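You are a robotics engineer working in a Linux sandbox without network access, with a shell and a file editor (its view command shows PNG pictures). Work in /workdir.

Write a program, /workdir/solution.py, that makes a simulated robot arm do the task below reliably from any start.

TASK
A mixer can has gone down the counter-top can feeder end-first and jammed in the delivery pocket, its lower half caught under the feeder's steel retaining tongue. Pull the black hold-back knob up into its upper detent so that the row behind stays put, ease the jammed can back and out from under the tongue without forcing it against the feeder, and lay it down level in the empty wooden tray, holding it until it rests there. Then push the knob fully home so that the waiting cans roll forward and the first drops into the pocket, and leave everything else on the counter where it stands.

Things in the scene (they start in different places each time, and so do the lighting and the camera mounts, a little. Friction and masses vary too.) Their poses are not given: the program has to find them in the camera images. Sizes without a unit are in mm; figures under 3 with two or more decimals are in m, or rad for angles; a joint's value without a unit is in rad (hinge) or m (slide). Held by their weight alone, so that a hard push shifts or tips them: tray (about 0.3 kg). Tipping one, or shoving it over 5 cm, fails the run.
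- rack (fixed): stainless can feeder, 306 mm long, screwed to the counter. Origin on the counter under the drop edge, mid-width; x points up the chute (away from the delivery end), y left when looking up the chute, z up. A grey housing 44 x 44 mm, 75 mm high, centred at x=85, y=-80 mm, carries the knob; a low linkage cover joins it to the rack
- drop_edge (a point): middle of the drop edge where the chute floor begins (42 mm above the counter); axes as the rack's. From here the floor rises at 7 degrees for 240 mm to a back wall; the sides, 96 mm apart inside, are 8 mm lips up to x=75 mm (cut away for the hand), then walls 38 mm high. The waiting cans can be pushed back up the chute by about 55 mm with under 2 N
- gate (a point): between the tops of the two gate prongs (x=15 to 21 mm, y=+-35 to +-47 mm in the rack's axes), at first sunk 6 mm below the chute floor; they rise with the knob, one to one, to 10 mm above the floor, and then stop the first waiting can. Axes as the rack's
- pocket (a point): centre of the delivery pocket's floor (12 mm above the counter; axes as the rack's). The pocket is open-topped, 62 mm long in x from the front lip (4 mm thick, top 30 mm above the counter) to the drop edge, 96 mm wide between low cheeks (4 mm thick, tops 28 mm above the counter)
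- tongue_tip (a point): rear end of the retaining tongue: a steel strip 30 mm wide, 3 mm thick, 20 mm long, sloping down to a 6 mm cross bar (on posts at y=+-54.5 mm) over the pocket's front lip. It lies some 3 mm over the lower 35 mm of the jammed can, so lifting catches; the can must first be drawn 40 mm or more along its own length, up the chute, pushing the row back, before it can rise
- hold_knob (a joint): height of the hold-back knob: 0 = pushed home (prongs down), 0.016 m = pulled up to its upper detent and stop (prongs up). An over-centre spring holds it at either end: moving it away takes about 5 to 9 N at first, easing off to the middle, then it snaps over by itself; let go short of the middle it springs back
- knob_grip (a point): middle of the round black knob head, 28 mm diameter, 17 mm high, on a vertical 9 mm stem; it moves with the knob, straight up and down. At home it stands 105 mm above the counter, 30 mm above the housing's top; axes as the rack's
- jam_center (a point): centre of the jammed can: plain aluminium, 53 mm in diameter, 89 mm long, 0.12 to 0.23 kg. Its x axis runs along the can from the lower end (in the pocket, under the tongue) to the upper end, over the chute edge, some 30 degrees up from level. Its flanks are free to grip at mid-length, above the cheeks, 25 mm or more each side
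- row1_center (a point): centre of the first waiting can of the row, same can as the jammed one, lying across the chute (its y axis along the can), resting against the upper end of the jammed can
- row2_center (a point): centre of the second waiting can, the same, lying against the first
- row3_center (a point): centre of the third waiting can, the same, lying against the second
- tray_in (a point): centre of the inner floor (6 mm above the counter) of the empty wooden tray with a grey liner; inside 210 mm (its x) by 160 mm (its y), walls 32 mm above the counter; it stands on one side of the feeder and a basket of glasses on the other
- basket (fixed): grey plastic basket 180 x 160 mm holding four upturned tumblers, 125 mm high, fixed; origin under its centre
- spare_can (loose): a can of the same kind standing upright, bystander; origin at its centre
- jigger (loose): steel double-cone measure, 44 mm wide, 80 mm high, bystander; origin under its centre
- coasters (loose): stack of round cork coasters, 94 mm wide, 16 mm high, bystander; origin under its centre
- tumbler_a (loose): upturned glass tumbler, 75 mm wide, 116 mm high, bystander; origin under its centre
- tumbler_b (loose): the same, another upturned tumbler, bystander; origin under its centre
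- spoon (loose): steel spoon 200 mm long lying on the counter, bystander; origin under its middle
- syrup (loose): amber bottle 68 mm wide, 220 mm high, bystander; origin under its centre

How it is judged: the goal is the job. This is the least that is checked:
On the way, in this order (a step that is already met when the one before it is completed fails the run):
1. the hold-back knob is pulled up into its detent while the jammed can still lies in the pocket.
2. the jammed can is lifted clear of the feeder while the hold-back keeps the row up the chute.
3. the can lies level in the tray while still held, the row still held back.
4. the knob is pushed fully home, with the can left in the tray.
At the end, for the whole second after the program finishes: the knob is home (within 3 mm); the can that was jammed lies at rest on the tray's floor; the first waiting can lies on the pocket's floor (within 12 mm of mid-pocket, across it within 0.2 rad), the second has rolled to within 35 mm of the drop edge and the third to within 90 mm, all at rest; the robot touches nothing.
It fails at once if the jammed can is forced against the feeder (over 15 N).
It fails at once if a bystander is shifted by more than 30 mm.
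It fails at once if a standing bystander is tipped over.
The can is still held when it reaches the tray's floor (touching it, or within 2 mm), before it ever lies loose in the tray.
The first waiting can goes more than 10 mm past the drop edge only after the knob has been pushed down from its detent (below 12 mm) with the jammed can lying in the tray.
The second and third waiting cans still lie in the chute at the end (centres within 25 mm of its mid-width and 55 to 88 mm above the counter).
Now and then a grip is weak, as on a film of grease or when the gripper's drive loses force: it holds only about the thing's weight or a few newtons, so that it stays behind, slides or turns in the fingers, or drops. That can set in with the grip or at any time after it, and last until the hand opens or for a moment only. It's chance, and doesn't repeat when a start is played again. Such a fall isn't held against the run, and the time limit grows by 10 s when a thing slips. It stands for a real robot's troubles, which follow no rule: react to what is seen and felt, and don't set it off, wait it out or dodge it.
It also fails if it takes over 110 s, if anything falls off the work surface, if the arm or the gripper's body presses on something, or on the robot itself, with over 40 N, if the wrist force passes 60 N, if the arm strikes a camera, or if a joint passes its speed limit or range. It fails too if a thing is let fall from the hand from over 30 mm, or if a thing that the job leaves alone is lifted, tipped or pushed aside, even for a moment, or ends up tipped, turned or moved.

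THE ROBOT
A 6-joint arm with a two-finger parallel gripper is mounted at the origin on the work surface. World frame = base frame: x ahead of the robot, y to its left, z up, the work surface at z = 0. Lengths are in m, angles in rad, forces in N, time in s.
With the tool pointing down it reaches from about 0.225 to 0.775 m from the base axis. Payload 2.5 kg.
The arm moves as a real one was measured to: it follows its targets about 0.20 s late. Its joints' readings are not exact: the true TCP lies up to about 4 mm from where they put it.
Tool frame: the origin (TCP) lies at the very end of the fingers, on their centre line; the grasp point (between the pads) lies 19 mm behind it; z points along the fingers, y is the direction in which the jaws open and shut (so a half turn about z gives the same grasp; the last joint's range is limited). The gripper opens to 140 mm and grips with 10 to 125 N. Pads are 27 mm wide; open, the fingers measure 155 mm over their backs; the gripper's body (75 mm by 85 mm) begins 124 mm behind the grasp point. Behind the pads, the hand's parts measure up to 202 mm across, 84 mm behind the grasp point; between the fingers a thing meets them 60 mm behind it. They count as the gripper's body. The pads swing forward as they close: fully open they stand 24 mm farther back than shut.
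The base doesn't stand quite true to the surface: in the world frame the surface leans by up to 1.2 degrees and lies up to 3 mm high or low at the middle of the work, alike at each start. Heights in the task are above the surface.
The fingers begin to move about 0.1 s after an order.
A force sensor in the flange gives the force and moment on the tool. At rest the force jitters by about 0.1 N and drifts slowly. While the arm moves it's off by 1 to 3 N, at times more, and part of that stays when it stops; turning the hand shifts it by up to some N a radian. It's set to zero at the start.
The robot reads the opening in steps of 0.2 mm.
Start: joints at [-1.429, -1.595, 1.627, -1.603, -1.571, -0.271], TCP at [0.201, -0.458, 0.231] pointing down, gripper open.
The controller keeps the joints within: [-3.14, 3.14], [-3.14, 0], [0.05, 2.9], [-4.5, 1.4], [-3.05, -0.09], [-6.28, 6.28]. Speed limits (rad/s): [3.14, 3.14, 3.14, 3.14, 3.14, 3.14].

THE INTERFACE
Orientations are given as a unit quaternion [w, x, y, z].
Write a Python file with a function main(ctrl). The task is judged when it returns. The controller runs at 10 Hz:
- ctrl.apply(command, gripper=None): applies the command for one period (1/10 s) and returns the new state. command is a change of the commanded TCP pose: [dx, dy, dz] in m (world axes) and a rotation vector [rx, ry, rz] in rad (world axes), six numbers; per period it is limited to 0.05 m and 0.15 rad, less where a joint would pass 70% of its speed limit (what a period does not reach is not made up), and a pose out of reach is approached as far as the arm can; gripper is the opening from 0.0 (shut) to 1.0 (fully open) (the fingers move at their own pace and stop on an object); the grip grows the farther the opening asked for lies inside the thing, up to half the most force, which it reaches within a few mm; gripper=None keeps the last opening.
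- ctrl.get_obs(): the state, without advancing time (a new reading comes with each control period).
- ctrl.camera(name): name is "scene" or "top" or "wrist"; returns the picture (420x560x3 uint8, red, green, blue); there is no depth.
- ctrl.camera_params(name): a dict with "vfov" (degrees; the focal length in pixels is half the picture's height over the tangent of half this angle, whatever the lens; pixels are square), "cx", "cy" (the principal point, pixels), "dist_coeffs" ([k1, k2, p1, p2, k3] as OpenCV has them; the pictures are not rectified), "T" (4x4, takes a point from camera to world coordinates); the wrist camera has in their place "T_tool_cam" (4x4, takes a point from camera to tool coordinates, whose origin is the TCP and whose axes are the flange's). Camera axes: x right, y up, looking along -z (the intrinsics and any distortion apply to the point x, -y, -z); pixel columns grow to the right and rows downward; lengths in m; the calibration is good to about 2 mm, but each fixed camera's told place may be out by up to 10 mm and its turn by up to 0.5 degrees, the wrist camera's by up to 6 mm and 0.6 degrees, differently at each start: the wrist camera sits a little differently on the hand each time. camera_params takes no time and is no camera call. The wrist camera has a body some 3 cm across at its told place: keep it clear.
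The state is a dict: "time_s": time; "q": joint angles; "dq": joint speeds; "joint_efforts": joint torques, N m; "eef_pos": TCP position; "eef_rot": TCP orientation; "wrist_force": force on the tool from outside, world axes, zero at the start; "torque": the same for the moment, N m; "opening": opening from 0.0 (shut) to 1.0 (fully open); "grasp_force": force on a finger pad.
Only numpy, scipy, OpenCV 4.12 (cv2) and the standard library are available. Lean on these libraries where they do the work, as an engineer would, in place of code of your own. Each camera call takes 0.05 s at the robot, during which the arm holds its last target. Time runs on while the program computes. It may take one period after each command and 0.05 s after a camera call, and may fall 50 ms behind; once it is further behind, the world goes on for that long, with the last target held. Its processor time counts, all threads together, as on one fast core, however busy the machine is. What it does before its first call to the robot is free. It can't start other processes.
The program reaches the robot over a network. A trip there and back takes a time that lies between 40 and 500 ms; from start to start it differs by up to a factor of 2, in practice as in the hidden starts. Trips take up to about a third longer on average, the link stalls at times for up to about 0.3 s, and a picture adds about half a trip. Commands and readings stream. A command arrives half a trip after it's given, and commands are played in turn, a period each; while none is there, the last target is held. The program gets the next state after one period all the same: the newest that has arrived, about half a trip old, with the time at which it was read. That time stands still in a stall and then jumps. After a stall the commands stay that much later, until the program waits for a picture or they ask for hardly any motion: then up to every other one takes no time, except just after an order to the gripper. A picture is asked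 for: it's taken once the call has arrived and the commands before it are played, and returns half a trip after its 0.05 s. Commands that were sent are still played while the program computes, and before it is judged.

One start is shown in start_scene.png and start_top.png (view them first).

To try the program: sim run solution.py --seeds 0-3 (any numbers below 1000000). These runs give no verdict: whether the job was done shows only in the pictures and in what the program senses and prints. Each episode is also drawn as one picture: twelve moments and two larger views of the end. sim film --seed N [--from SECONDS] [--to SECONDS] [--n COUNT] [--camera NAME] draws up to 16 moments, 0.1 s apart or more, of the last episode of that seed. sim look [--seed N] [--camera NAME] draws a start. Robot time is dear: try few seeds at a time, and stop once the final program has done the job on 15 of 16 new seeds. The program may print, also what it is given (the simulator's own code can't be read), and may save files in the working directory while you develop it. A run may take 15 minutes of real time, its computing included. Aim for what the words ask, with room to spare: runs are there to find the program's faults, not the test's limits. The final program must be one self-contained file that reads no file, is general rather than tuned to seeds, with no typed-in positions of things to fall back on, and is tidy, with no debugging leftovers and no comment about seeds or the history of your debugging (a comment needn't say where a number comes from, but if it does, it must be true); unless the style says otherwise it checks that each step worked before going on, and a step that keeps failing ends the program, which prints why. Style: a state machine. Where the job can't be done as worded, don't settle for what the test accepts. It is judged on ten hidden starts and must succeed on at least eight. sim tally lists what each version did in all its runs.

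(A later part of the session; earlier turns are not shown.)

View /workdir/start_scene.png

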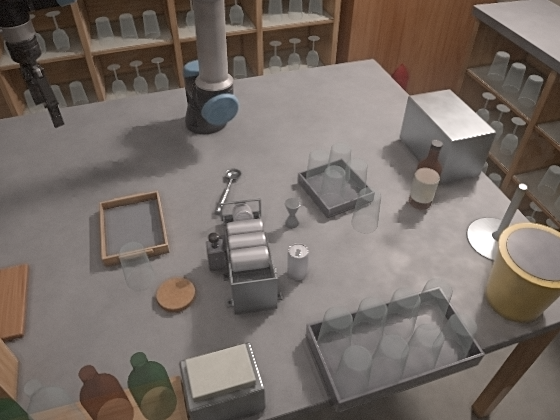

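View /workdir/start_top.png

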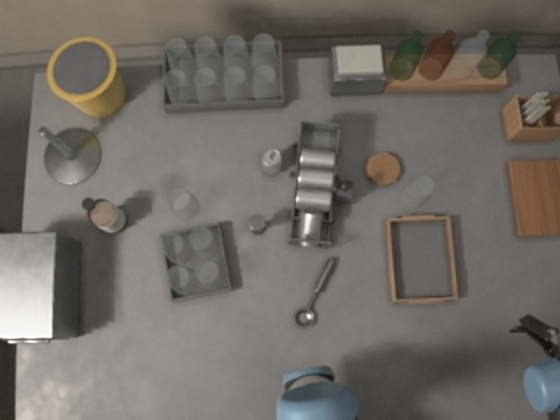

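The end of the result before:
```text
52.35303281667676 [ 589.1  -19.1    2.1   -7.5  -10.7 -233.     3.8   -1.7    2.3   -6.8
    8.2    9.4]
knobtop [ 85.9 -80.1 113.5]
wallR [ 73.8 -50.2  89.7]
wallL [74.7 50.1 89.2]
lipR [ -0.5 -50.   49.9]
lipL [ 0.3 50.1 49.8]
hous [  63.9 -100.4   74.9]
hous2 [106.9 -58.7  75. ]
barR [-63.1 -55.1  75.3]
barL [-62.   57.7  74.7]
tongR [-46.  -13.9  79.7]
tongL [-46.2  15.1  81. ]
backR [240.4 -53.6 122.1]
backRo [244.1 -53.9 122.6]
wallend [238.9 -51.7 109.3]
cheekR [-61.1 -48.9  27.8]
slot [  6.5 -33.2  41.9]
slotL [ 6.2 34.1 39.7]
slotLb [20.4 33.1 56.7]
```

```bash
cd /workdir; cat > vis.py <<'E'
import cv2
import numpy as np
from scipy.ndimage import gaussian_filter1d, map_coordinates
from scipy.optimize import minimize
from scipy.spatial.transform import Rotation as Rot

cv2.setNumThreads(1)

MM = 1e-3
EX, EY, EZ = np.eye(3)

# ---------------------------------------------------------------- dimensions

CAN_RADIUS, CAN_HALF = 26.5 * MM, 44.5 * MM
CAN_RIM, CAN_FLANK = 23.5 * MM, 37 * MM    # radius at the ends; half length of the straight part
SLOPE = np.tan(np.radians(7))
KNOB = np.array([85, -80, 105]) * MM
KNOB_RADIUS, KNOB_HALF, KNOB_TRAVEL = 14 * MM, 8.5 * MM, 16 * MM
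JAM_CENTRE = np.array([-26.7, 0, 57.2]) * MM    # can propped on the drop edge at JAM_PITCH
JAM_PITCH = np.radians(30)
ROW_X = 45 * MM                                 # first waiting can, resting on the jammed one


def floor_z(x):
    """Height of the chute floor."""
    return 42 * MM + SLOPE * x


# ------------------------------------------------------------------ geometry

def unit(v):
    return v / np.linalg.norm(v, axis=-1, keepdims=True)


def pose(position, rotvec=(0, 0, 0)):
    T = np.eye(4)
    T[:3, :3] = Rot.from_rotvec(rotvec).as_matrix()
    T[:3, 3] = position
    return T


def apply(T, points):
    return points @ T[:3, :3].T + T[:3, 3]


def tool_pose(obs):
    return pose(obs["eef_pos"], Rot.from_quat(np.roll(obs["eef_rot"], -1)).as_rotvec())


def direction(yaw, pitch):
    yaw, pitch = np.broadcast_arrays(yaw, pitch)
    return np.stack([np.cos(yaw) * np.cos(pitch), np.sin(yaw) * np.cos(pitch), np.sin(pitch)], -1)


# Outlines are arrays (..., n, 2, 3) of short straight pieces.

def pieces(a, b, length=18 * MM):
    a, b = np.asarray(a, float), np.asarray(b, float)
    points = np.linspace(a, b, max(1, round(np.linalg.norm(b - a) / length)) + 1)
    return np.stack([points[:-1], points[1:]], -2)


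def chain(points):
    return np.stack([points[..., :-1, :], points[..., 1:, :]], -2)


def flanks(centre, axis, radius, half, eye, n=4):
    """The two straight edges of a cylinder's silhouette."""
    to_eye = eye - centre
    to_eye = to_eye - axis * np.sum(to_eye * axis, -1, keepdims=True)
    sine = radius / np.linalg.norm(to_eye, axis=-1, keepdims=True)
    front = unit(to_eye)
    side = np.cross(axis, front) * np.sqrt(1 - sine ** 2)
    along = np.linspace(-half, half, n + 1)[:, None] * axis[..., None, :]
    return np.concatenate([chain((centre + radius * (front * sine + s * side))[..., None, :] + along)
                           for s in (-1, 1)], -3)


def rim(centre, axis, radius, eye, n=12, arc=(-np.pi, np.pi)):
    """A circle about the axis; angle 0 is the point nearest the eye."""
    side = unit(np.cross(axis, eye - centre))
    front = np.cross(side, axis)
    t = np.linspace(*arc, n + 1)[:, None]
    return chain(centre[..., None, :] + radius * (np.cos(t) * front[..., None, :] + np.sin(t) * side[..., None, :]))


def can_outline(centre, axis, eye):
    """Flanks, the whole rim of the end that faces the eye and the near part of the other."""
    axis = axis * np.where(np.sum((eye - centre) * axis, -1, keepdims=True) < 0, -1, 1)
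    return np.concatenate([flanks(centre, axis, CAN_RADIUS, CAN_FLANK, eye),
                           rim(centre + CAN_HALF * axis, axis, CAN_RIM, eye, 10),
                           rim(centre - CAN_HALF * axis, axis, CAN_RIM, eye, 4, (-1.2, 1.2))], -3)


def knob_outline(lift, eye):
    centre = KNOB + np.multiply.outer(lift, EZ)
    axis = np.broadcast_to(EZ, centre.shape)
    return np.concatenate([rim(centre + 7.5 * MM * EZ, axis, 13.5 * MM, eye, 12),
                           rim(centre - 7.5 * MM * EZ, axis, 13.5 * MM, eye, 4, (-1.2, 1.2))], -3)


def row_centres(first_x):
    x = first_x + np.arange(3) * 2 * CAN_RADIUS / np.hypot(1, SLOPE)
    return np.stack([x, 0 * x, floor_z(x) + CAN_RADIUS * np.hypot(1, SLOPE)], -1)


def rack_edges():
    """The feeder's sharp edges that show from above, in its own axes."""
    def z(x, height):
        return floor_z(x * MM) / MM + height
    lines = [((63, -102, 75), (107, -102, 75)), ((63, -58, 75), (107, -58, 75)),
             ((63, -102, 75), (63, -58, 75)), ((107, -102, 75), (107, -58, 75)),
             ((-66, -48, 30), (-66, 48, 30)), ((-62, -48, 30), (-62, 48, 30)),
             ((240, -52, 122), (240, 52, 122)), ((244, -52, 122), (244, 52, 122)),
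             ((-46, -15, 81), (-46, 15, 81))]
    for s in (-1, 1):
        for y in (48 * s, 52 * s):
            lines += [((75, y, z(75, 38)), (238, y, z(238, 38))), ((0, y, z(0, 8)), (75, y, z(75, 8))),
                      ((-62, y, 28), (0, y, 28))]
    return np.concatenate([pieces(np.array(a) * MM, np.array(b) * MM) for a, b in lines])


RACK_EDGES = rack_edges()
BAR = np.array([-63, 0, 75]) * MM


def feeder_outline(eye, can_centre, can_axis, row_x):
    row = [flanks(c, EY, CAN_RADIUS, CAN_FLANK, eye) for c in row_centres(row_x)]
    return np.concatenate([RACK_EDGES, flanks(BAR, EY, 3 * MM, 54 * MM, eye, 6), knob_outline(0.0, eye),
                           can_outline(can_centre, can_axis, eye), *row])


def unhidden(outline, eye, cans):
    """Which pieces (rack axes) the feeder's own parts and the cans (centre, axis) leave in sight."""
    start = outline.mean(-2)
    p = start[:, None] + unit(eye - start)[:, None] * np.arange(3, 130, 2.0)[:, None] * MM
    x, y, z = np.moveaxis(p, -1, 0)
    side = floor_z(x) + np.where(x > 75 * MM, 38 * MM, 8 * MM)
    solid = (x > 0) & (x < 240 * MM) & (abs(y) < 52 * MM) & (z < np.where(abs(y) > 48 * MM, side, floor_z(x)))
    solid |= (abs(x - KNOB[0]) < 22 * MM) & (abs(y - KNOB[1]) < 22 * MM) & (z < 75 * MM)
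    cylinders = [(c, a, CAN_RADIUS - 0.5 * MM, CAN_HALF - MM) for c, a in cans]
    cylinders += [(KNOB, EZ, 13 * MM, 7 * MM), (BAR, EY, 2.7 * MM, 57 * MM)]
    for centre, axis, radius, half in cylinders:
        along = (p - centre) @ axis
        solid |= (abs(along) < half) & (np.sum((p - centre) ** 2, -1) - along ** 2 < radius ** 2)
    return ~solid.any(1)


# -------------------------------------------------------------------- vision

class View:
    """A picture, its camera and its brightness gradients."""

    def __init__(self, image, params, tool=None, opening=None):
        self.image, self.tool, self.opening = image, tool, opening
        focal = image.shape[0] / 2 / np.tan(np.radians(params["vfov"]) / 2)
        self.K = np.array([[focal, 0, params["cx"]], [0, focal, params["cy"]], [0, 0, 1]])
        self.distortion = np.asarray(params["dist_coeffs"], float)
        self.told = np.asarray(params["T"]) if tool is None else tool @ params["T_tool_cam"]
        self.T = self.told
        self.log = np.log(cv2.cvtColor(image, cv2.COLOR_RGB2GRAY).astype(np.float32) + 20)
        self._gradients = {}

    def project(self, points, T=None):
        T = self.T if T is None else T
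        q = (points - T[:3, 3]) @ T[:3, :3]
        n = q[..., :2] * [1, -1] / np.maximum(-q[..., 2:], 0.02)
        r2 = np.minimum(np.sum(n * n, -1, keepdims=True), 1.5)
        k1, k2, p1, p2, k3 = self.distortion
        tangential = 2 * n * (n @ [p2, p1])[..., None] + r2 * [p2, p1]
        return (n * (1 + r2 * (k1 + r2 * (k2 + r2 * k3))) + tangential) * self.K[0, 0] + self.K[:2, 2]

    def on_plane(self, pixels, z):
        n = cv2.undistortPoints(np.asarray(pixels, float).reshape(-1, 1, 2), self.K, self.distortion)[:, 0]
        rays = np.c_[n[:, 0], -n[:, 1], -np.ones(len(n))] @ self.T[:3, :3].T
        return self.T[:3, 3] + rays * ((z - self.T[2, 3]) / rays[:, 2:])

    def gradients(self, blur):
        if blur not in self._gradients:
            smooth = cv2.GaussianBlur(self.log, (0, 0), blur)
            self._gradients[blur] = np.dstack([cv2.Sobel(smooth, cv2.CV_32F, 1, 0), cv2.Sobel(smooth, cv2.CV_32F, 0, 1)]) * (blur / 8) 
        return self._gradients[blur]

    def in_sight(self, pixels):
        """Inside the picture and, for the wrist camera, not behind the fingers."""
        u, v = pixels[..., 0], pixels[..., 1]
        ok = (u > 4) & (u < self.image.shape[1] - 5) & (v > 4) & (v < self.image.shape[0] - 5)
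        if self.tool is not None:
            y, z = self.opening / 2, -pad_setback(self.opening)
            left, right = self.project(apply(self.tool, np.array([[14 * MM, -y, z], [14 * MM, y, z]])))
            ok &= (v < left[1] - 8) | ((u > left[0] + 8) & (u < right[0] - 8) & (v < left[1] + 90))
        return ok

    def edge_strength(self, ends, blur=0.7, samples=5):
        """0..1 for each piece, given its end pixels (..., 2, 2): how clear an edge runs along it."""
        ends = ends.astype(np.float32)
        a, run = ends[..., 0, :], ends[..., 1, :] - ends[..., 0, :]
        t = ((np.arange(samples) + 0.5) / samples).astype(np.float32)
        at = (a[..., None, :] + run[..., None, :] * t[:, None]).reshape(-1, samples, 2)
        g = np.concatenate([cv2.remap(self.gradients(blur), at[i:i + 30000], None, cv2.INTER_LINEAR)
                            for i in range(0, len(at), 30000)]).sum(1).reshape(run.shape) / samples
        length = np.hypot(run[..., 0], run[..., 1]) + 1e-6
        across = abs(g[..., 0] * run[..., 1] - g[..., 1] * run[..., 0]) / length
        along = abs(g[..., 0] * run[..., 0] + g[..., 1] * run[..., 1]) / length
        return across / (across + 2 * along + 0.03)


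def pad_setback(opening):
    """How far the fingertips stand behind the TCP at an opening (m)."""
    return 24 * MM * (opening / (140 * MM)) ** 2.5


def fit_edges(views, model, start, prior, spread, reach=6.0, blurs=(2.0, 1.0, 0.4)):
    """Move a model's parameters so that its outline lies on the pictures' edges.

    model(params) gives the end pixels of the used pieces, one array per view.
    Each piece's edge strength is tabulated across it; their sum is then maximised,
    coarse to fine, under a Gaussian prior (mean `prior`, deviation `spread`).
    """
    offsets = np.arange(-reach, reach + 0.01, 0.25)
    base = model(start)
    normals = [unit((e[:, 1] - e[:, 0])[:, ::-1] * [1, -1] + 1e-9) for e in base]
    table = np.concatenate([v.edge_strength(e[:, None] + n[:, None, None] * offsets[:, None, None])
                            for v, e, n in zip(views, base, normals)])
    jacobian = np.stack([np.concatenate([np.sum((m - e).mean(1) * n, -1) for m, e, n in zip(model(start + 0.01 * d), base, normals)])
                         for d in np.diag(spread)], 1) / 0.01
    bias = (start - prior) / spread
    whiten = np.linalg.inv(np.linalg.cholesky(0.2 * jacobian.T @ jacobian + np.eye(len(start)))).T
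    rows, x = np.arange(len(table)), np.zeros(len(start))
    for blur in blurs:
        smooth = gaussian_filter1d(table, blur / 0.25, axis=1, mode="nearest")
        slope = np.gradient(smooth, 0.25, axis=1)

        def cost(x):
            step = whiten @ x
            at = [rows, (jacobian @ step + reach) / 0.25]
            value = map_coordinates(smooth, at, order=1, mode="nearest").sum()
            pull = map_coordinates(slope, at, order=1) @ jacobian
            return 0.5 * np.sum((step + bias) ** 2) - value, (step + bias - pull) @ whiten

        result = minimize(cost, x, jac=True, method="L-BFGS-B", options={"maxiter": 30})
        x = result.x
    return start + spread * (whiten @ x), -result.fun / len(table)
E
cat > t1.py <<'E'
from vis import *
import vis,pickle,time
np.set_printoptions(precision=1,suppress=True,linewidth=150)
V,l=pickle.load(open('d/p1.pkl','rb')); V=V[3:13]
views=[View(im,p,tool_pose(o),o['opening']*.14) for _,p,im,o in V]
def full(x,v):
    Tr=pose(x[:3],[x[3],x[4],0])@pose([0,0,0],[0,0,x[5]]); Tc=v.told@pose(x[6:9],x[9:12]); eye=apply(np.linalg.inv(Tr),Tc[:3,3])
    ax=direction(x[15],JAM_PITCH+x[16]); c=JAM_CENTRE+x[12]*direction(0,JAM_PITCH)+x[13]*EY+x[14]*direction(0,JAM_PITCH+np.pi/2)
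    o=feeder_outline(eye,c,ax,ROW_X+x[17]); return o,eye,[(c,ax)]+[(r,EY) for r in row_centres(ROW_X+x[17])],v.project(apply(Tr,o),Tc)
x=np.r_[.589,-.019,.002,-.007,-.01,-.233,np.zeros(12)]; x[6:12]=np.array([-3.8,1.7,-2.3,6.8,-8.2,-9.4])*1e-3
prior=x.copy(); prior[3:5]=0;prior[6:]=0
spread=np.r_[.02,.02,.005,.012,.012,.1,[.003]*3,[.006]*3,.003,.005,.003,.05,.05,.005]
for it in range(3):
    t=time.time()
    keep=[]
    for v in views:
        o,eye,cans,px=full(x,v); keep.append(unhidden(o,eye,cans)&v.in_sight(px).all(1))
    x,sc=fit_edges(views,lambda x:[full(x,v)[3][k] for v,k in zip(views,keep)],x,prior,spread); print(x*1e3,sc,time.time()-t)
def draw(v,px,x0,y0,w,h,s=4):
    im=cv2.resize(v.image[y0:y0+h,x0:x0+w,::-1],None,fx=s,fy=s,interpolation=cv2.INTER_CUBIC)
    for e in px:
        e=((e-[x0,y0]+.5)*s-.5)*16; e=e*.8+e[::-1]*.2; cv2.line(im,tuple(e[0].astype(int)),tuple(e[1].astype(int)),(0,0,255),1,cv2.LINE_AA,4)
    return im
c=lambda i,*a: draw(views[i],full(x,views[i])[3][keep[i]],*a)
cv2.imwrite('m.png',np.hstack([c(1,225,0,210,260,4),c(2,200,0,210,260,4)]))
cv2.imwrite('m2.png',np.vstack([c(5,70,100,380,190,4),c(6,100,170,380,170,4)]))
E
python3 t1.py
```

View /workdir/m.png

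View /workdir/m2.png

```text
[ 590.1  -18.7    2.5   -6.4   -9.9 -241.6   -2.5    3.3   -2.8    1.6   -5.7   -9.7    1.4    1.6    0.7   -7.8   24.1    1.7] 0.5465898693573333 0.8889801502227783
[ 590.2  -18.8    2.2   -6.7  -10.5 -242.2   -2.4    3.5   -2.9    1.1   -5.3  -10.     1.4    1.6    0.4   -5.6   28.9    1.7] 0.5476741030849267 0.8664250373840332
[ 590.2  -18.8    2.2   -6.7  -10.5 -242.1   -2.4    3.5   -2.9    1.2   -5.2   -9.9    1.4    1.6    0.3   -5.9   29.7    1.7] 0.5481282342924599 0.7942235469818115
```

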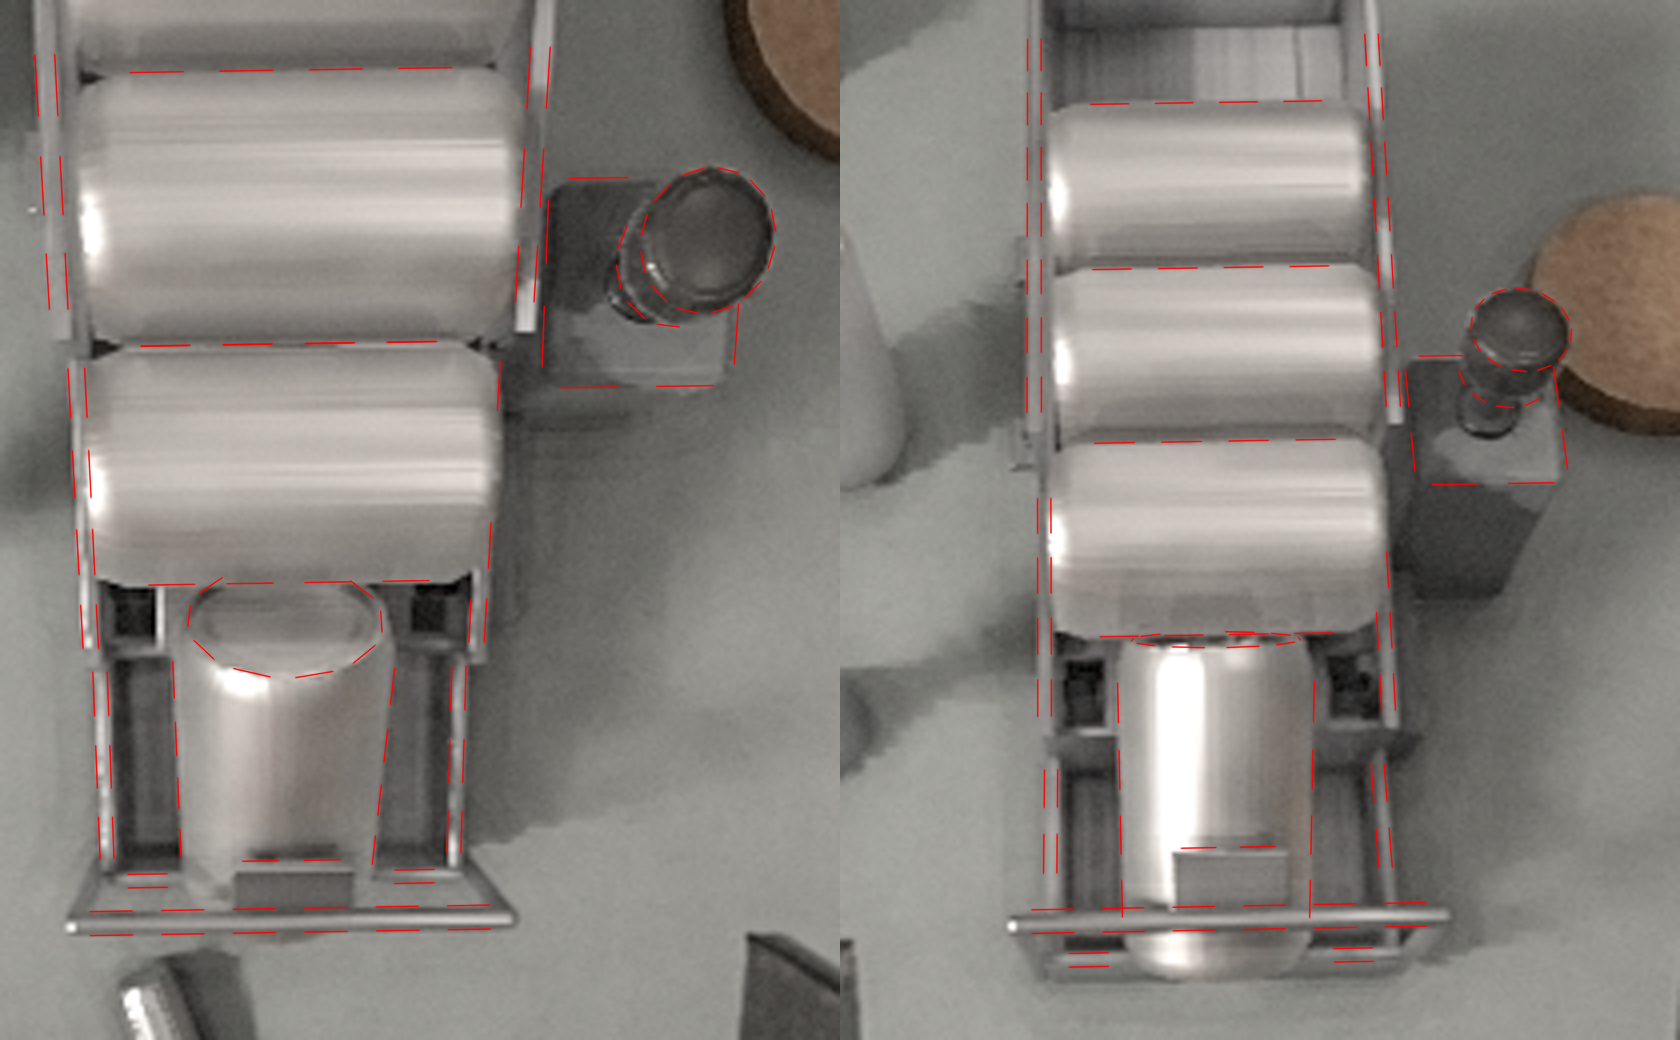

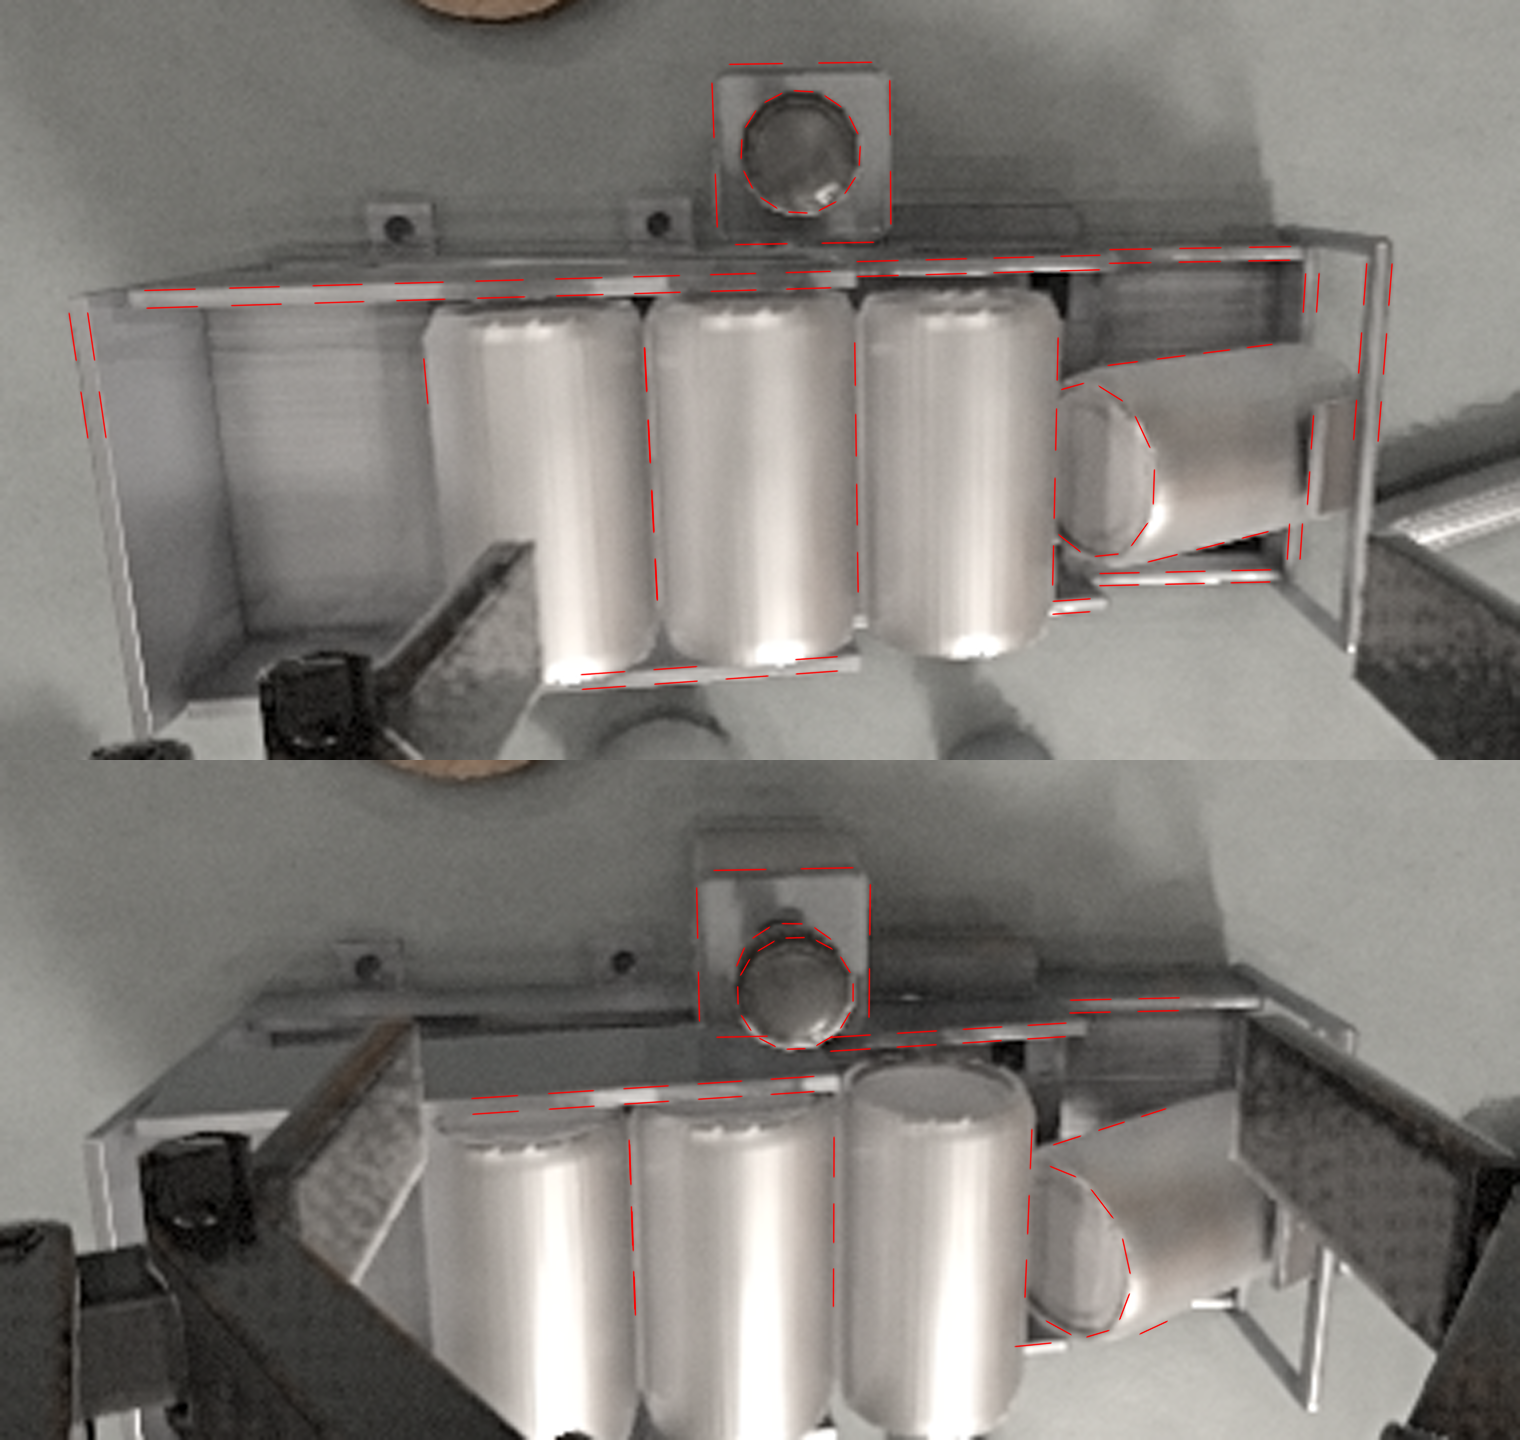

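```bash
cd /workdir; for s in $(seq 6 23); do sim look --seed $s --camera top; done >/dev/null
python3 - <<'E'
s=open('vis.py').read()
s=s.replace("""((63, -102, 75), (107, -102, 75)), ((63, -58, 75), (107, -58, 75)),
             ((63, -102, 75), (63, -58, 75)), ((107, -102, 75), (107, -58, 75)),""","""((64, -101, 74), (106, -101, 74)), ((64, -59, 74), (106, -59, 74)),
             ((63.5, -101, 74), (63.5, -59, 74)), ((106.5, -101, 74), (106.5, -59, 74)),""")
s=s.replace("((-46, -15, 81), (-46, 15, 81))","((-47, -15, 80), (-47, 15, 80))").replace("[-63, 0, 75]","[-63.5, 0, 74.5]")
s=s.replace("JAM_CENTRE = np.array([-26.7, 0, 57.2]) * MM","JAM_CENTRE = np.array([-25.7, 0, 58.2]) * MM").replace("JAM_PITCH = np.radians(30)","JAM_PITCH = np.radians(31)").replace("ROW_X = 45 * MM","ROW_X = 46 * MM")
s+='''

class Plan:
    """The work area of a fixed camera's picture, resampled onto a level plane."""
    CELL = 2.5 * MM
    CORNER = np.array([0.15, -0.65])
    SIZE = (320, 520)

    def __init__(self, view, z):
        grid = np.moveaxis(np.indices(self.SIZE), 0, -1) * self.CELL + self.CORNER
        self.pixels = view.project(np.dstack([grid, np.full(self.SIZE, z)])).astype(np.float32)

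    def of(self, image):
        return cv2.remap(image, self.pixels, None, cv2.INTER_LINEAR, borderMode=cv2.BORDER_REPLICATE)

    def place(self, cell):
        return self.CORNER + np.asarray(cell) * self.CELL


def spot_feeder(view):
    """Rough (x, y, yaw) of the feeder and the match's score, from the overhead picture."""
    height, margin, bins = 75 * MM, 110, 18
    plan = Plan(view, height)
    smooth = cv2.GaussianBlur(plan.of(view.log), (0, 0), 0.8)
    gx, gy = (cv2.Sobel(smooth, cv2.CV_32F, *order) / 8 for order in ((0, 1), (1, 0)))
    size = np.hypot(gx, gy)
    angles = (np.arange(bins) * np.pi / bins).astype(np.float32)
    maps = np.stack([((gy * np.cos(a) - gx * np.sin(a)) / (size + 1e-6)) ** 2 for a in angles]) ** 4
    maps = (maps - maps.mean(0)) * (size / (size + 0.02))
    maps = [np.pad(cv2.GaussianBlur(m, (0, 0), 0.8), margin) for m in maps]
    middle = view.on_plane(view.K[:2, 2], 0.0)[0]
    best = (-np.inf,)
    for yaw in np.radians(np.arange(-45, 46, 2.5)):
        rack = pose(middle, yaw * EZ)
        outline = visible_feeder(apply(np.linalg.inv(rack), view.T[:3, 3]))
        flat = view.on_plane(view.project(apply(rack, outline)), height).reshape(-1, 2, 3)[..., :2] - middle[:2]
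        run = flat[:, 1] - flat[:, 0]
        which = np.round(np.arctan2(run[:, 1], run[:, 0]) / np.pi * bins).astype(int) % bins
        total = np.zeros(Plan.SIZE, np.float32)
        for k, (i, j) in zip(which, np.round(flat.mean(1) / Plan.CELL).astype(int) + margin):
            total += maps[k][i:i + Plan.SIZE[0], j:j + Plan.SIZE[1]]
        _, peak, _, (j, i) = cv2.minMaxLoc(total)
        best = max(best, (peak / len(flat), *plan.place((i, j)), yaw))
    return np.array(best[1:]), best[0]


def visible_feeder(eye):
    axis = direction(0, JAM_PITCH)
    outline = feeder_outline(eye, JAM_CENTRE, axis, ROW_X)
    return outline[unhidden(outline, eye, [(JAM_CENTRE, axis)] + [(c, EY) for c in row_centres(ROW_X)])]


TRAY_INSIDE = np.array([210, 160]) * MM
TRAY_FLOOR, TRAY_RIM = 6 * MM, 32 * MM


def spot_tray(view):
    """(x, y, yaw) of the tray and the match's score: a wood-coloured frame of the tray's size."""
    plan = Plan(view, TRAY_RIM)
    red, _, blue = np.moveaxis(plan.of(view.image).astype(np.float32), -1, 0)
    warmth = (red - blue) / (red + blue + 20)
    wood = np.clip((warmth - np.median(warmth)) / 0.2, 0, 1)
    half = 64
    wood = np.pad(wood, half)
    grid = (np.moveaxis(np.indices((2 * half + 1,) * 2), 0, -1) - half) * Plan.CELL
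    best = (-np.inf,)
    for yaw in np.radians(np.arange(-90, 90, 3)):
        outside = np.max(abs(grid @ pose([0, 0, 0], yaw * EZ)[:2, :2]) - TRAY_INSIDE / 2, -1)
        frame = np.exp(-0.5 * ((outside - 3 * MM) / (4 * MM)) ** 2)
        around = (outside < 25 * MM) & (frame < 0.05)
        template = (frame / frame.sum() - around / around.sum()).astype(np.float32)
        _, peak, _, (j, i) = cv2.minMaxLoc(cv2.matchTemplate(wood, template, cv2.TM_CCORR))
        best = max(best, (peak, *plan.place((i, j)), yaw))
    return np.array(best[1:]), best[0]
'''
open('vis.py','w').write(s)
E
cat > t2.py <<'E'
from vis import *
import pickle,time
np.set_printoptions(precision=3,suppress=True,linewidth=150)
p=pickle.load(open('d/p0.pkl','rb'))['top'][0]; I=[]
for i in list(range(1,7))+list(range(9,27)):
    im=cv2.imread(f'pics/look_{i}.png'); v=View(im[...,::-1].copy(),p); t=time.time()
    a,s=spot_feeder(v); t1=time.time(); b,s2=spot_tray(v); print(i,a,round(s,3),b,round(s2,2),round(t1-t,2),round(time.time()-t1,2))
    T=pose([*a[:2],0],a[2]*EZ)
    for e in v.project(apply(T,RACK_EDGES)): cv2.line(im,tuple(e[0].round().astype(int)),tuple(e[1].round().astype(int)),(0,0,255))
    c=v.project(apply(pose([*b[:2],.032],b[2]*EZ),np.array([[1,1,0],[1,-1,0],[-1,-1,0],[-1,1,0]])*[.105,.08,0]))
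    cv2.polylines(im,[c.round().astype(np.int32)],True,(0,255,0)); I.append(im[90:340,70:510])
cv2.imwrite('m.png',np.vstack([np.hstack(I[i:i+4]) for i in range(0,24,4)]))
E
python3 t2.py
```

View /workdir/m.png

```text
1 [ 0.595 -0.017 -0.262] 0.282 [ 0.445 -0.328  0.105] 0.6 0.99 0.57
2 [0.578 0.052 0.218] 0.297 [ 0.502 -0.32   0.314] 0.55 0.82 0.49
3 [ 0.565 -0.032  0.131] 0.266 [ 0.512 -0.33   0.314] 0.59 0.91 0.46
4 [ 0.623 -0.017  0.175] 0.3 [ 0.45  -0.343 -0.105] 0.59 0.94 0.48
5 [ 0.588 -0.01  -0.305] 0.235 [ 0.5    0.297 -0.314] 0.52 0.93 0.53
6 [ 0.61   0.037 -0.044] 0.259 [ 0.485  0.312 -0.209] 0.49 0.88 0.48
9 [ 0.573 -0.008 -0.131] 0.232 [ 0.47  -0.32  -0.052] 0.5 0.85 0.46
10 [ 0.585  0.027 -0.262] 0.249 [ 0.412 -0.33  -0.367] 0.63 0.94 0.43
11 [0.568 0.06  0.218] 0.265 [ 0.537 -0.323 -0.052] 0.6 0.83 0.5
12 [ 0.605 -0.017  0.131] 0.262 [0.502 0.315 0.314] 0.48 0.79 0.44
13 [ 0.625 -0.02  -0.262] 0.244 [0.517 0.307 0.209] 0.5 0.91 0.48
14 [ 0.542 -0.06  -0.087] 0.255 [ 0.435 -0.325  0.209] 0.58 0.9 0.45
15 [ 0.562  0.055 -0.131] 0.241 [0.44  0.318 0.262] 0.51 0.92 0.45
16 [ 0.613  0.037 -0.175] 0.256 [ 0.468 -0.305  0.   ] 0.55 0.9 0.52
17 [ 0.615 -0.01   0.131] 0.25 [ 0.48  -0.288 -0.105] 0.46 0.96 0.45
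18 [ 0.598  0.017 -0.262] 0.236 [ 0.46  -0.305  0.209] 0.46 0.86 0.49
19 [ 0.557 -0.017 -0.175] 0.238 [ 0.463 -0.325 -0.157] 0.57 0.94 0.47
20 [ 0.605 -0.055 -0.131] 0.258 [ 0.532  0.3   -0.052] 0.46 0.92 0.55
21 [ 0.59   0.01  -0.218] 0.261 [ 0.545  0.275 -0.367] 0.47 0.99 0.49
22 [ 0.565  0.057 -0.218] 0.261 [ 0.44  -0.32  -0.052] 0.58 0.99 0.5
23 [0.575 0.007 0.   ] 0.291 [ 0.483 -0.29  -0.262] 0.48 0.93 0.5
24 [ 0.595  0.027 -0.087] 0.248 [ 0.515 -0.31  -0.157] 0.52 0.85 0.49
25 [ 0.573 -0.045 -0.044] 0.243 [ 0.515  0.292 -0.052] 0.54 0.93 0.45
26 [ 0.608  0.015 -0.262] 0.247 [ 0.448 -0.3    0.157] 0.51 0.9 0.42
```

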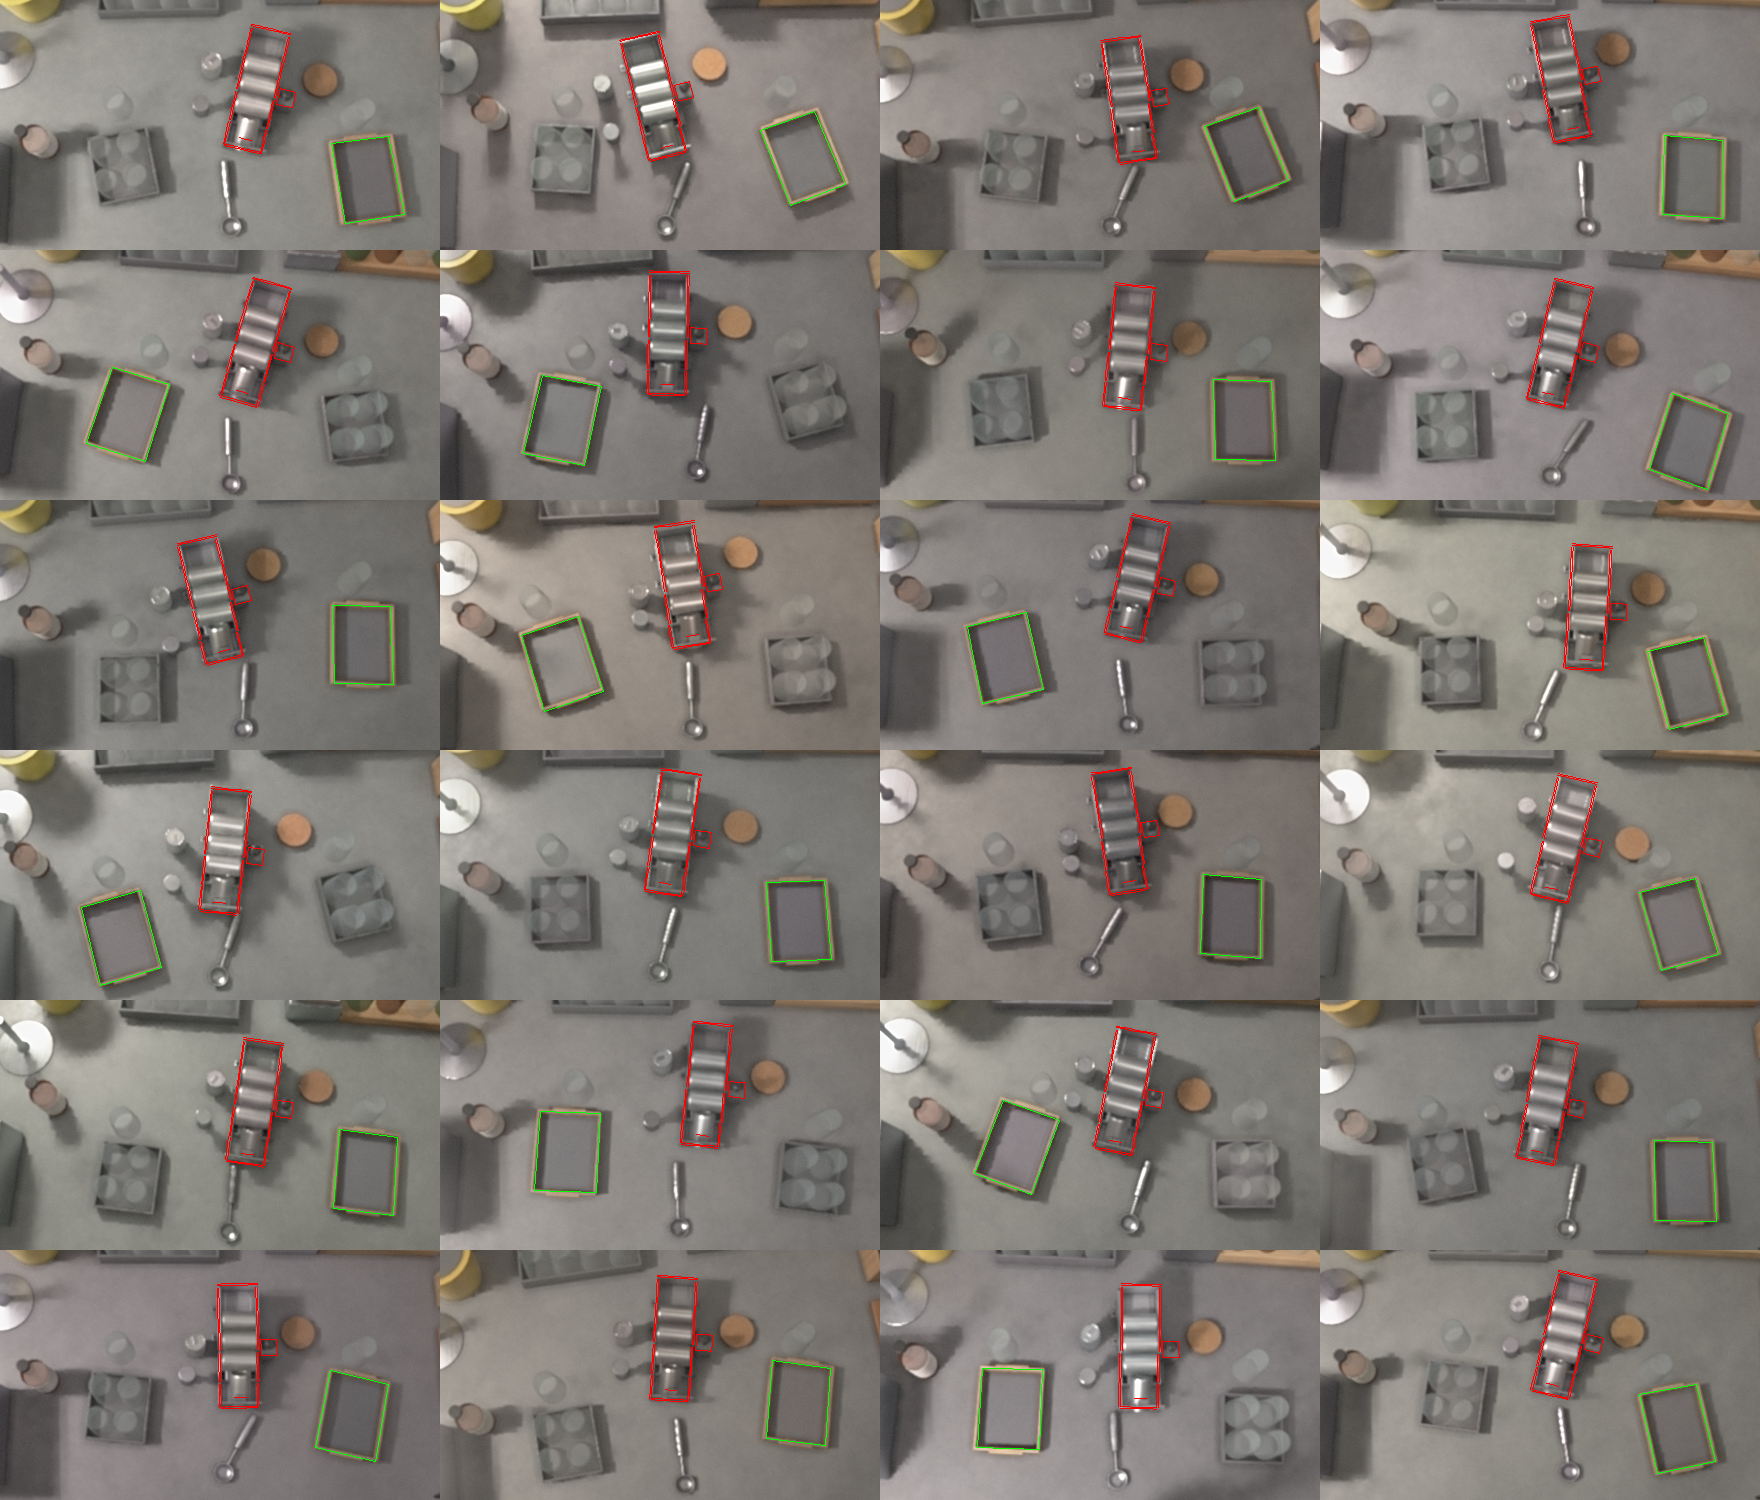

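```bash
cd /workdir; python3 - <<'E'
import pickle,numpy as np
np.set_printoptions(precision=2,suppress=True,linewidth=150)
V,l=pickle.load(open('d/p1.pkl','rb'))
for p,o in l[38:72]: print(round(o['time_s'],2),(p-o['eef_pos'])*1e3,o['wrist_force'],o['torque'],abs(o['dq']).max().round(3))
s=open('vis.py').read()
s=s.replace("from scipy.optimize import minimize","from scipy.optimize import least_squares, minimize")
s+='''

def best_shift(view, outline, rack, reach):
    """Pixels of an outline after the turn and shift (up to `reach` pixels) that fit the picture best."""
    steps = np.arange(-reach, reach + 0.1, 1.5)
    shifts = np.stack(np.meshgrid(steps, steps), -1).reshape(-1, 1, 1, 2)
    best = (-1.0, None)
    for turn in np.radians([-3, -1.5, 0, 1.5, 3]):
        ends = view.project(apply(rack @ pose([0, 0, 0], turn * EZ), outline)) + shifts
        score = view.edge_strength(ends, 1.0, 3).mean(-1)
        if score.max() > best[0]:
            best = (score.max(), ends[score.argmax()])
    return best[1]


def survey_feeder(views, rough):
    """Fit the feeder, the jammed can and the wrist camera's mounting error to several wrist views.

    Parameters: rack position (3), lean (2) and yaw; camera shift (3) and turn (3);
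    the can's offset (3), yaw and pitch; the row's offset along the chute.
    """
    prior = np.r_[rough[:2], 0, 0, 0, rough[2], np.zeros(12)]
    spread = np.r_[0.02, 0.02, 0.004, 0.012, 0.012, 0.1, [0.003] * 3, [0.006] * 3, 0.002, 0.005, 0.002, 0.05, 0.025, 0.004]

    def parts(x):
        rack = pose(x[:3], [x[3], x[4], 0]) @ pose([0, 0, 0], x[5] * EZ)
        return rack, pose(x[6:9], x[9:12]), JAM_CENTRE + x[12:15], direction(x[15], JAM_PITCH + x[16])

    def scene(x, view):
        rack, mount, centre, axis = parts(x)
        eye = apply(np.linalg.inv(rack), (view.told @ mount)[:3, 3])
        outline = feeder_outline(eye, centre, axis, ROW_X + x[17])
        return outline, eye, view.project(apply(rack, outline), view.told @ mount)

    def seen(x, view):
        outline, eye, ends = scene(x, view)
        cans = [parts(x)[2:]] + [(c, EY) for c in row_centres(ROW_X + x[17])]
        return unhidden(outline, eye, cans) & view.in_sight(ends).all(1)

    x, matches = prior, []
    for view in views:
        rack, mount = parts(x)[:2]
        view.T = view.told @ mount
        outline = scene(x, view)[0][seen(x, view)]
        matches.append((view, outline[::4], best_shift(view, outline, rack, 12 if matches else 24)[::4]))

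        def misfit(scaled):
            rack, mount = parts(prior + spread * np.r_[scaled, np.zeros(6)])[:2]
            return np.concatenate([scaled] + [(v.project(apply(rack, o), v.told @ mount) - ends).ravel() / 4
                                              for v, o, ends in matches])

        x = prior + spread * np.r_[least_squares(misfit, np.zeros(12), loss="soft_l1", max_nfev=8).x, np.zeros(6)]
    for _ in range(2):
        used = [seen(x, view) for view in views]
        x, score = fit_edges(views, lambda x: [scene(x, v)[2][k] for v, k in zip(views, used)], x, prior, spread)
    return parts(x), score
'''
open('vis.py','w').write(s)
E
cat > t3.py <<'E'
from vis import *
import pickle,time
np.set_printoptions(precision=1,suppress=True,linewidth=150)
V,l=pickle.load(open('d/p1.pkl','rb')); V=V[3:13]
for idx in [(2,1,5),(2,4,5),(2,1,5,6),(2,4,8),(2,5,7)]:
  for d in [(0,0,0),(.02,-.015,.04),(-.02,.02,-.04)]:
    views=[View(im,p,tool_pose(o),o['opening']*.14) for _,p,im,o in [V[i] for i in idx]]
    t=time.time(); (r,m,c,a),s=survey_feeder(views,np.array([.59,-.019,-.242])+d)
    print(idx,apply(r,KNOB)*1e3,apply(r,c)*1e3,np.degrees(np.arcsin((r[:3,:3]@a)[2])).round(1),m[:3,3]*1e3,Rot.from_matrix(r[:3,:3]).as_rotvec()*1e3,round(s,3),round(time.time()-t,2))
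E
OMP_NUM_THREADS=1 python3 t3.py
```

```text
4.83 [49.98 68.39 -4.86] [-6.16 -1.08 -0.42] [-0.    0.19  0.05] 0.537
4.92 [46.08 62.98 -4.47] [-6.27 -0.89  0.19] [0.02 0.2  0.04] 0.491
5.03 [39.18 53.6  -3.87] [-6.32 -1.51 -0.37] [0.   0.19 0.04] 0.432
5.13 [32.79 44.86 -3.25] [-7.87 -1.71 -0.98] [0.   0.2  0.04] 0.374
5.23 [25.74 35.18 -2.55] [-6.81 -2.03 -0.17] [0.01 0.22 0.04] 0.315
5.33 [18.02 24.71 -1.82] [-7.38 -1.65 -0.34] [0.   0.22 0.05] 0.256
5.44 [10.38 14.27 -1.04] [-7.71 -1.79  0.24] [-0.03  0.21  0.05] 0.188
5.53 [ 5.66  7.83 -0.56] [-7.31 -1.96 -0.1 ] [-0.01  0.22  0.06] 0.129
5.63 [ 2.48  3.42 -0.25] [-7.97 -1.63 -0.11] [-0.01  0.22  0.05] 0.069
5.72 [ 1.05  1.46 -0.12] [-7.35 -2.37  0.15] [-0.03  0.24  0.05] 0.032
5.83 [ 0.39  0.52 -0.01] [-7.8  -2.15 -0.21] [-0.05  0.26  0.06] 0.012
5.93 [ 0.13  0.17 -0.01] [-7.64 -1.89 -0.24] [-0.07  0.26  0.06] 0.005
6.02 [ 0.05  0.11 -0.02] [-7.84 -1.97 -0.15] [-0.05  0.26  0.06] 0.002
6.12 [-0.01  0.05 -0.04] [-7.77 -2.12 -0.15] [-0.05  0.26  0.05] 0.001
6.58 [-0.01  0.03 -0.03] [-7.6  -2.07 -0.06] [-0.06  0.26  0.05] 0.001
6.67 [ -0.02   0.01 -10.39] [-7.8  -2.29 -0.29] [-0.05  0.27  0.05] 0.001
6.78 [ -0.03  -0.02 -35.2 ] [-7.85 -1.97 -0.11] [-0.05  0.25  0.06] 0.0
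6.88 [ -0.13   0.03 -64.17] [-7.68 -1.98  0.89] [-0.05  0.26  0.06] 0.075
6.98 [ -0.4    0.12 -82.9 ] [-7.83 -1.93  1.8 ] [-0.06  0.27  0.06] 0.281
7.08 [ -0.72   0.19 -79.38] [-7.69 -1.96  1.85] [-0.05  0.26  0.06] 0.493
7.18 [ -0.98   0.26 -54.63] [-8.06 -1.53  0.72] [-0.04  0.26  0.06] 0.616
7.28 [ -0.82   0.22 -32.51] [-7.68 -2.34 -1.42] [-0.05  0.25  0.04] 0.543
7.38 [ -0.27   0.07 -13.45] [-7.58 -2.11 -1.07] [-0.05  0.25  0.05] 0.313
7.48 [-0.04  0.03 -5.18] [-7.48 -1.76 -0.6 ] [-0.05  0.25  0.05] 0.138
7.58 [-0.04 -0.01 -1.97] [-7.33 -1.86 -0.21] [-0.04  0.26  0.05] 0.054
7.68 [ 0.01  0.01 -0.69] [-7.76 -1.89  0.07] [-0.05  0.25  0.06] 0.021
7.78 [-0.01  0.01 -0.27] [-7.4  -1.68 -0.36] [-0.05  0.25  0.06] 0.007
7.88 [-0.02  0.02 -0.12] [-7.44 -1.62 -0.18] [-0.05  0.24  0.05] 0.005
8.34 [-0.03  0.03 -0.02] [-7.56 -1.64  0.29] [-0.04  0.24  0.06] 0.001
8.44 [-2.15  0.6  -0.01] [-7.64 -1.66  0.09] [-0.04  0.25  0.05] 0.001
8.53 [-7.71  2.   -0.04] [-7.49 -1.68  0.17] [-0.05  0.25  0.05] 0.001
8.63 [-15.21   3.93   0.01] [-6.92 -2.23 -0.28] [-0.07  0.18  0.05] 0.094
8.74 [-22.35   5.83   0.07] [-6.14 -2.36  0.07] [-0.07  0.14  0.05] 0.439
8.83 [-27.11   7.02   0.11] [-6.46 -2.32 -0.68] [-0.07  0.22  0.05] 0.833
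(2, 1, 5) [ 652.5 -115.6  109.3] [564.  -11.   60.9] 31.8 [-1.1  2.7 -2.4] [  -3.1  -10.  -231. ] 0.552 1.21
(2, 1, 5) [ 652.5 -115.6  109.3] [564.1 -11.   60.9] 31.9 [-1.2  2.6 -2.5] [  -3.5  -11.2 -231.1] 0.55 1.26
(2, 1, 5) [ 652.7 -115.6  109.2] [564.2 -11.   60.7] 32.0 [-1.3  2.7 -2.3] [  -4.6  -11.4 -232.3] 0.548 1.17
(2, 4, 5) [ 652.9 -115.6  109. ] [564.4 -10.9  60.3] 32.0 [-1.4  2.6 -2.6] [  -5.   -13.1 -233.4] 0.549 1.07
(2, 4, 5) [ 652.9 -115.6  109. ] [564.4 -10.9  60.3] 32.0 [-1.4  2.6 -2.6] [  -5.   -12.9 -233.4] 0.548 1.15
(2, 4, 5) [ 652.9 -115.6  109. ] [564.4 -11.   60.3] 32.0 [-1.4  2.6 -2.5] [  -5.6  -13.  -233.9] 0.546 1.15
(2, 1, 5, 6) [ 652.6 -115.6  109. ] [564.4 -10.8  60.1] 32.3 [-1.5  2.9 -2.5] [  -7.2  -15.2 -236.7] 0.548 1.47
(2, 1, 5, 6) [ 652.3 -115.9  109.2] [564.2 -10.9  60.7] 32.0 [-1.4  2.9 -2.4] [  -2.8  -11.6 -234.6] 0.547 1.42
(2, 1, 5, 6) [ 652.7 -115.6  108.8] [564.4 -10.7  60. ] 32.3 [-1.5  2.9 -2.4] [  -5.8  -15.2 -236.4] 0.545 1.46
(2, 4, 8) [ 652.9 -115.5  108.9] [564.3 -10.8  60.3] 32.1 [-1.5  2.7 -2.6] [  -6.8  -13.1 -234.7] 0.55 1.23
(2, 4, 8) [ 652.9 -115.5  109. ] [564.3 -10.8  60.3] 32.1 [-1.5  2.7 -2.6] [  -7.2  -13.1 -234.7] 0.546 1.24
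(2, 4, 8) [ 652.9 -115.5  108.9] [564.3 -10.8  60.3] 32.1 [-1.5  2.7 -2.5] [  -7.   -13.  -234.9] 0.547 1.24
(2, 5, 7) [ 652.9 -115.8  108.6] [564.8 -10.7  60.1] 31.8 [-1.1  2.9 -2.3] [  -2.2  -13.1 -234. ] 0.544 1.3
(2, 5, 7) [ 652.9 -115.8  108.5] [564.8 -10.7  60.1] 31.8 [-1.1  2.8 -2.4] [  -2.1  -13.5 -233.5] 0.544 1.35
(2, 5, 7) [ 652.7 -115.7  108.6] [564.8 -10.7  60. ] 31.9 [-0.9  2.8 -2.2] [  -2.1  -13.9 -233.6] 0.541 1.27
```

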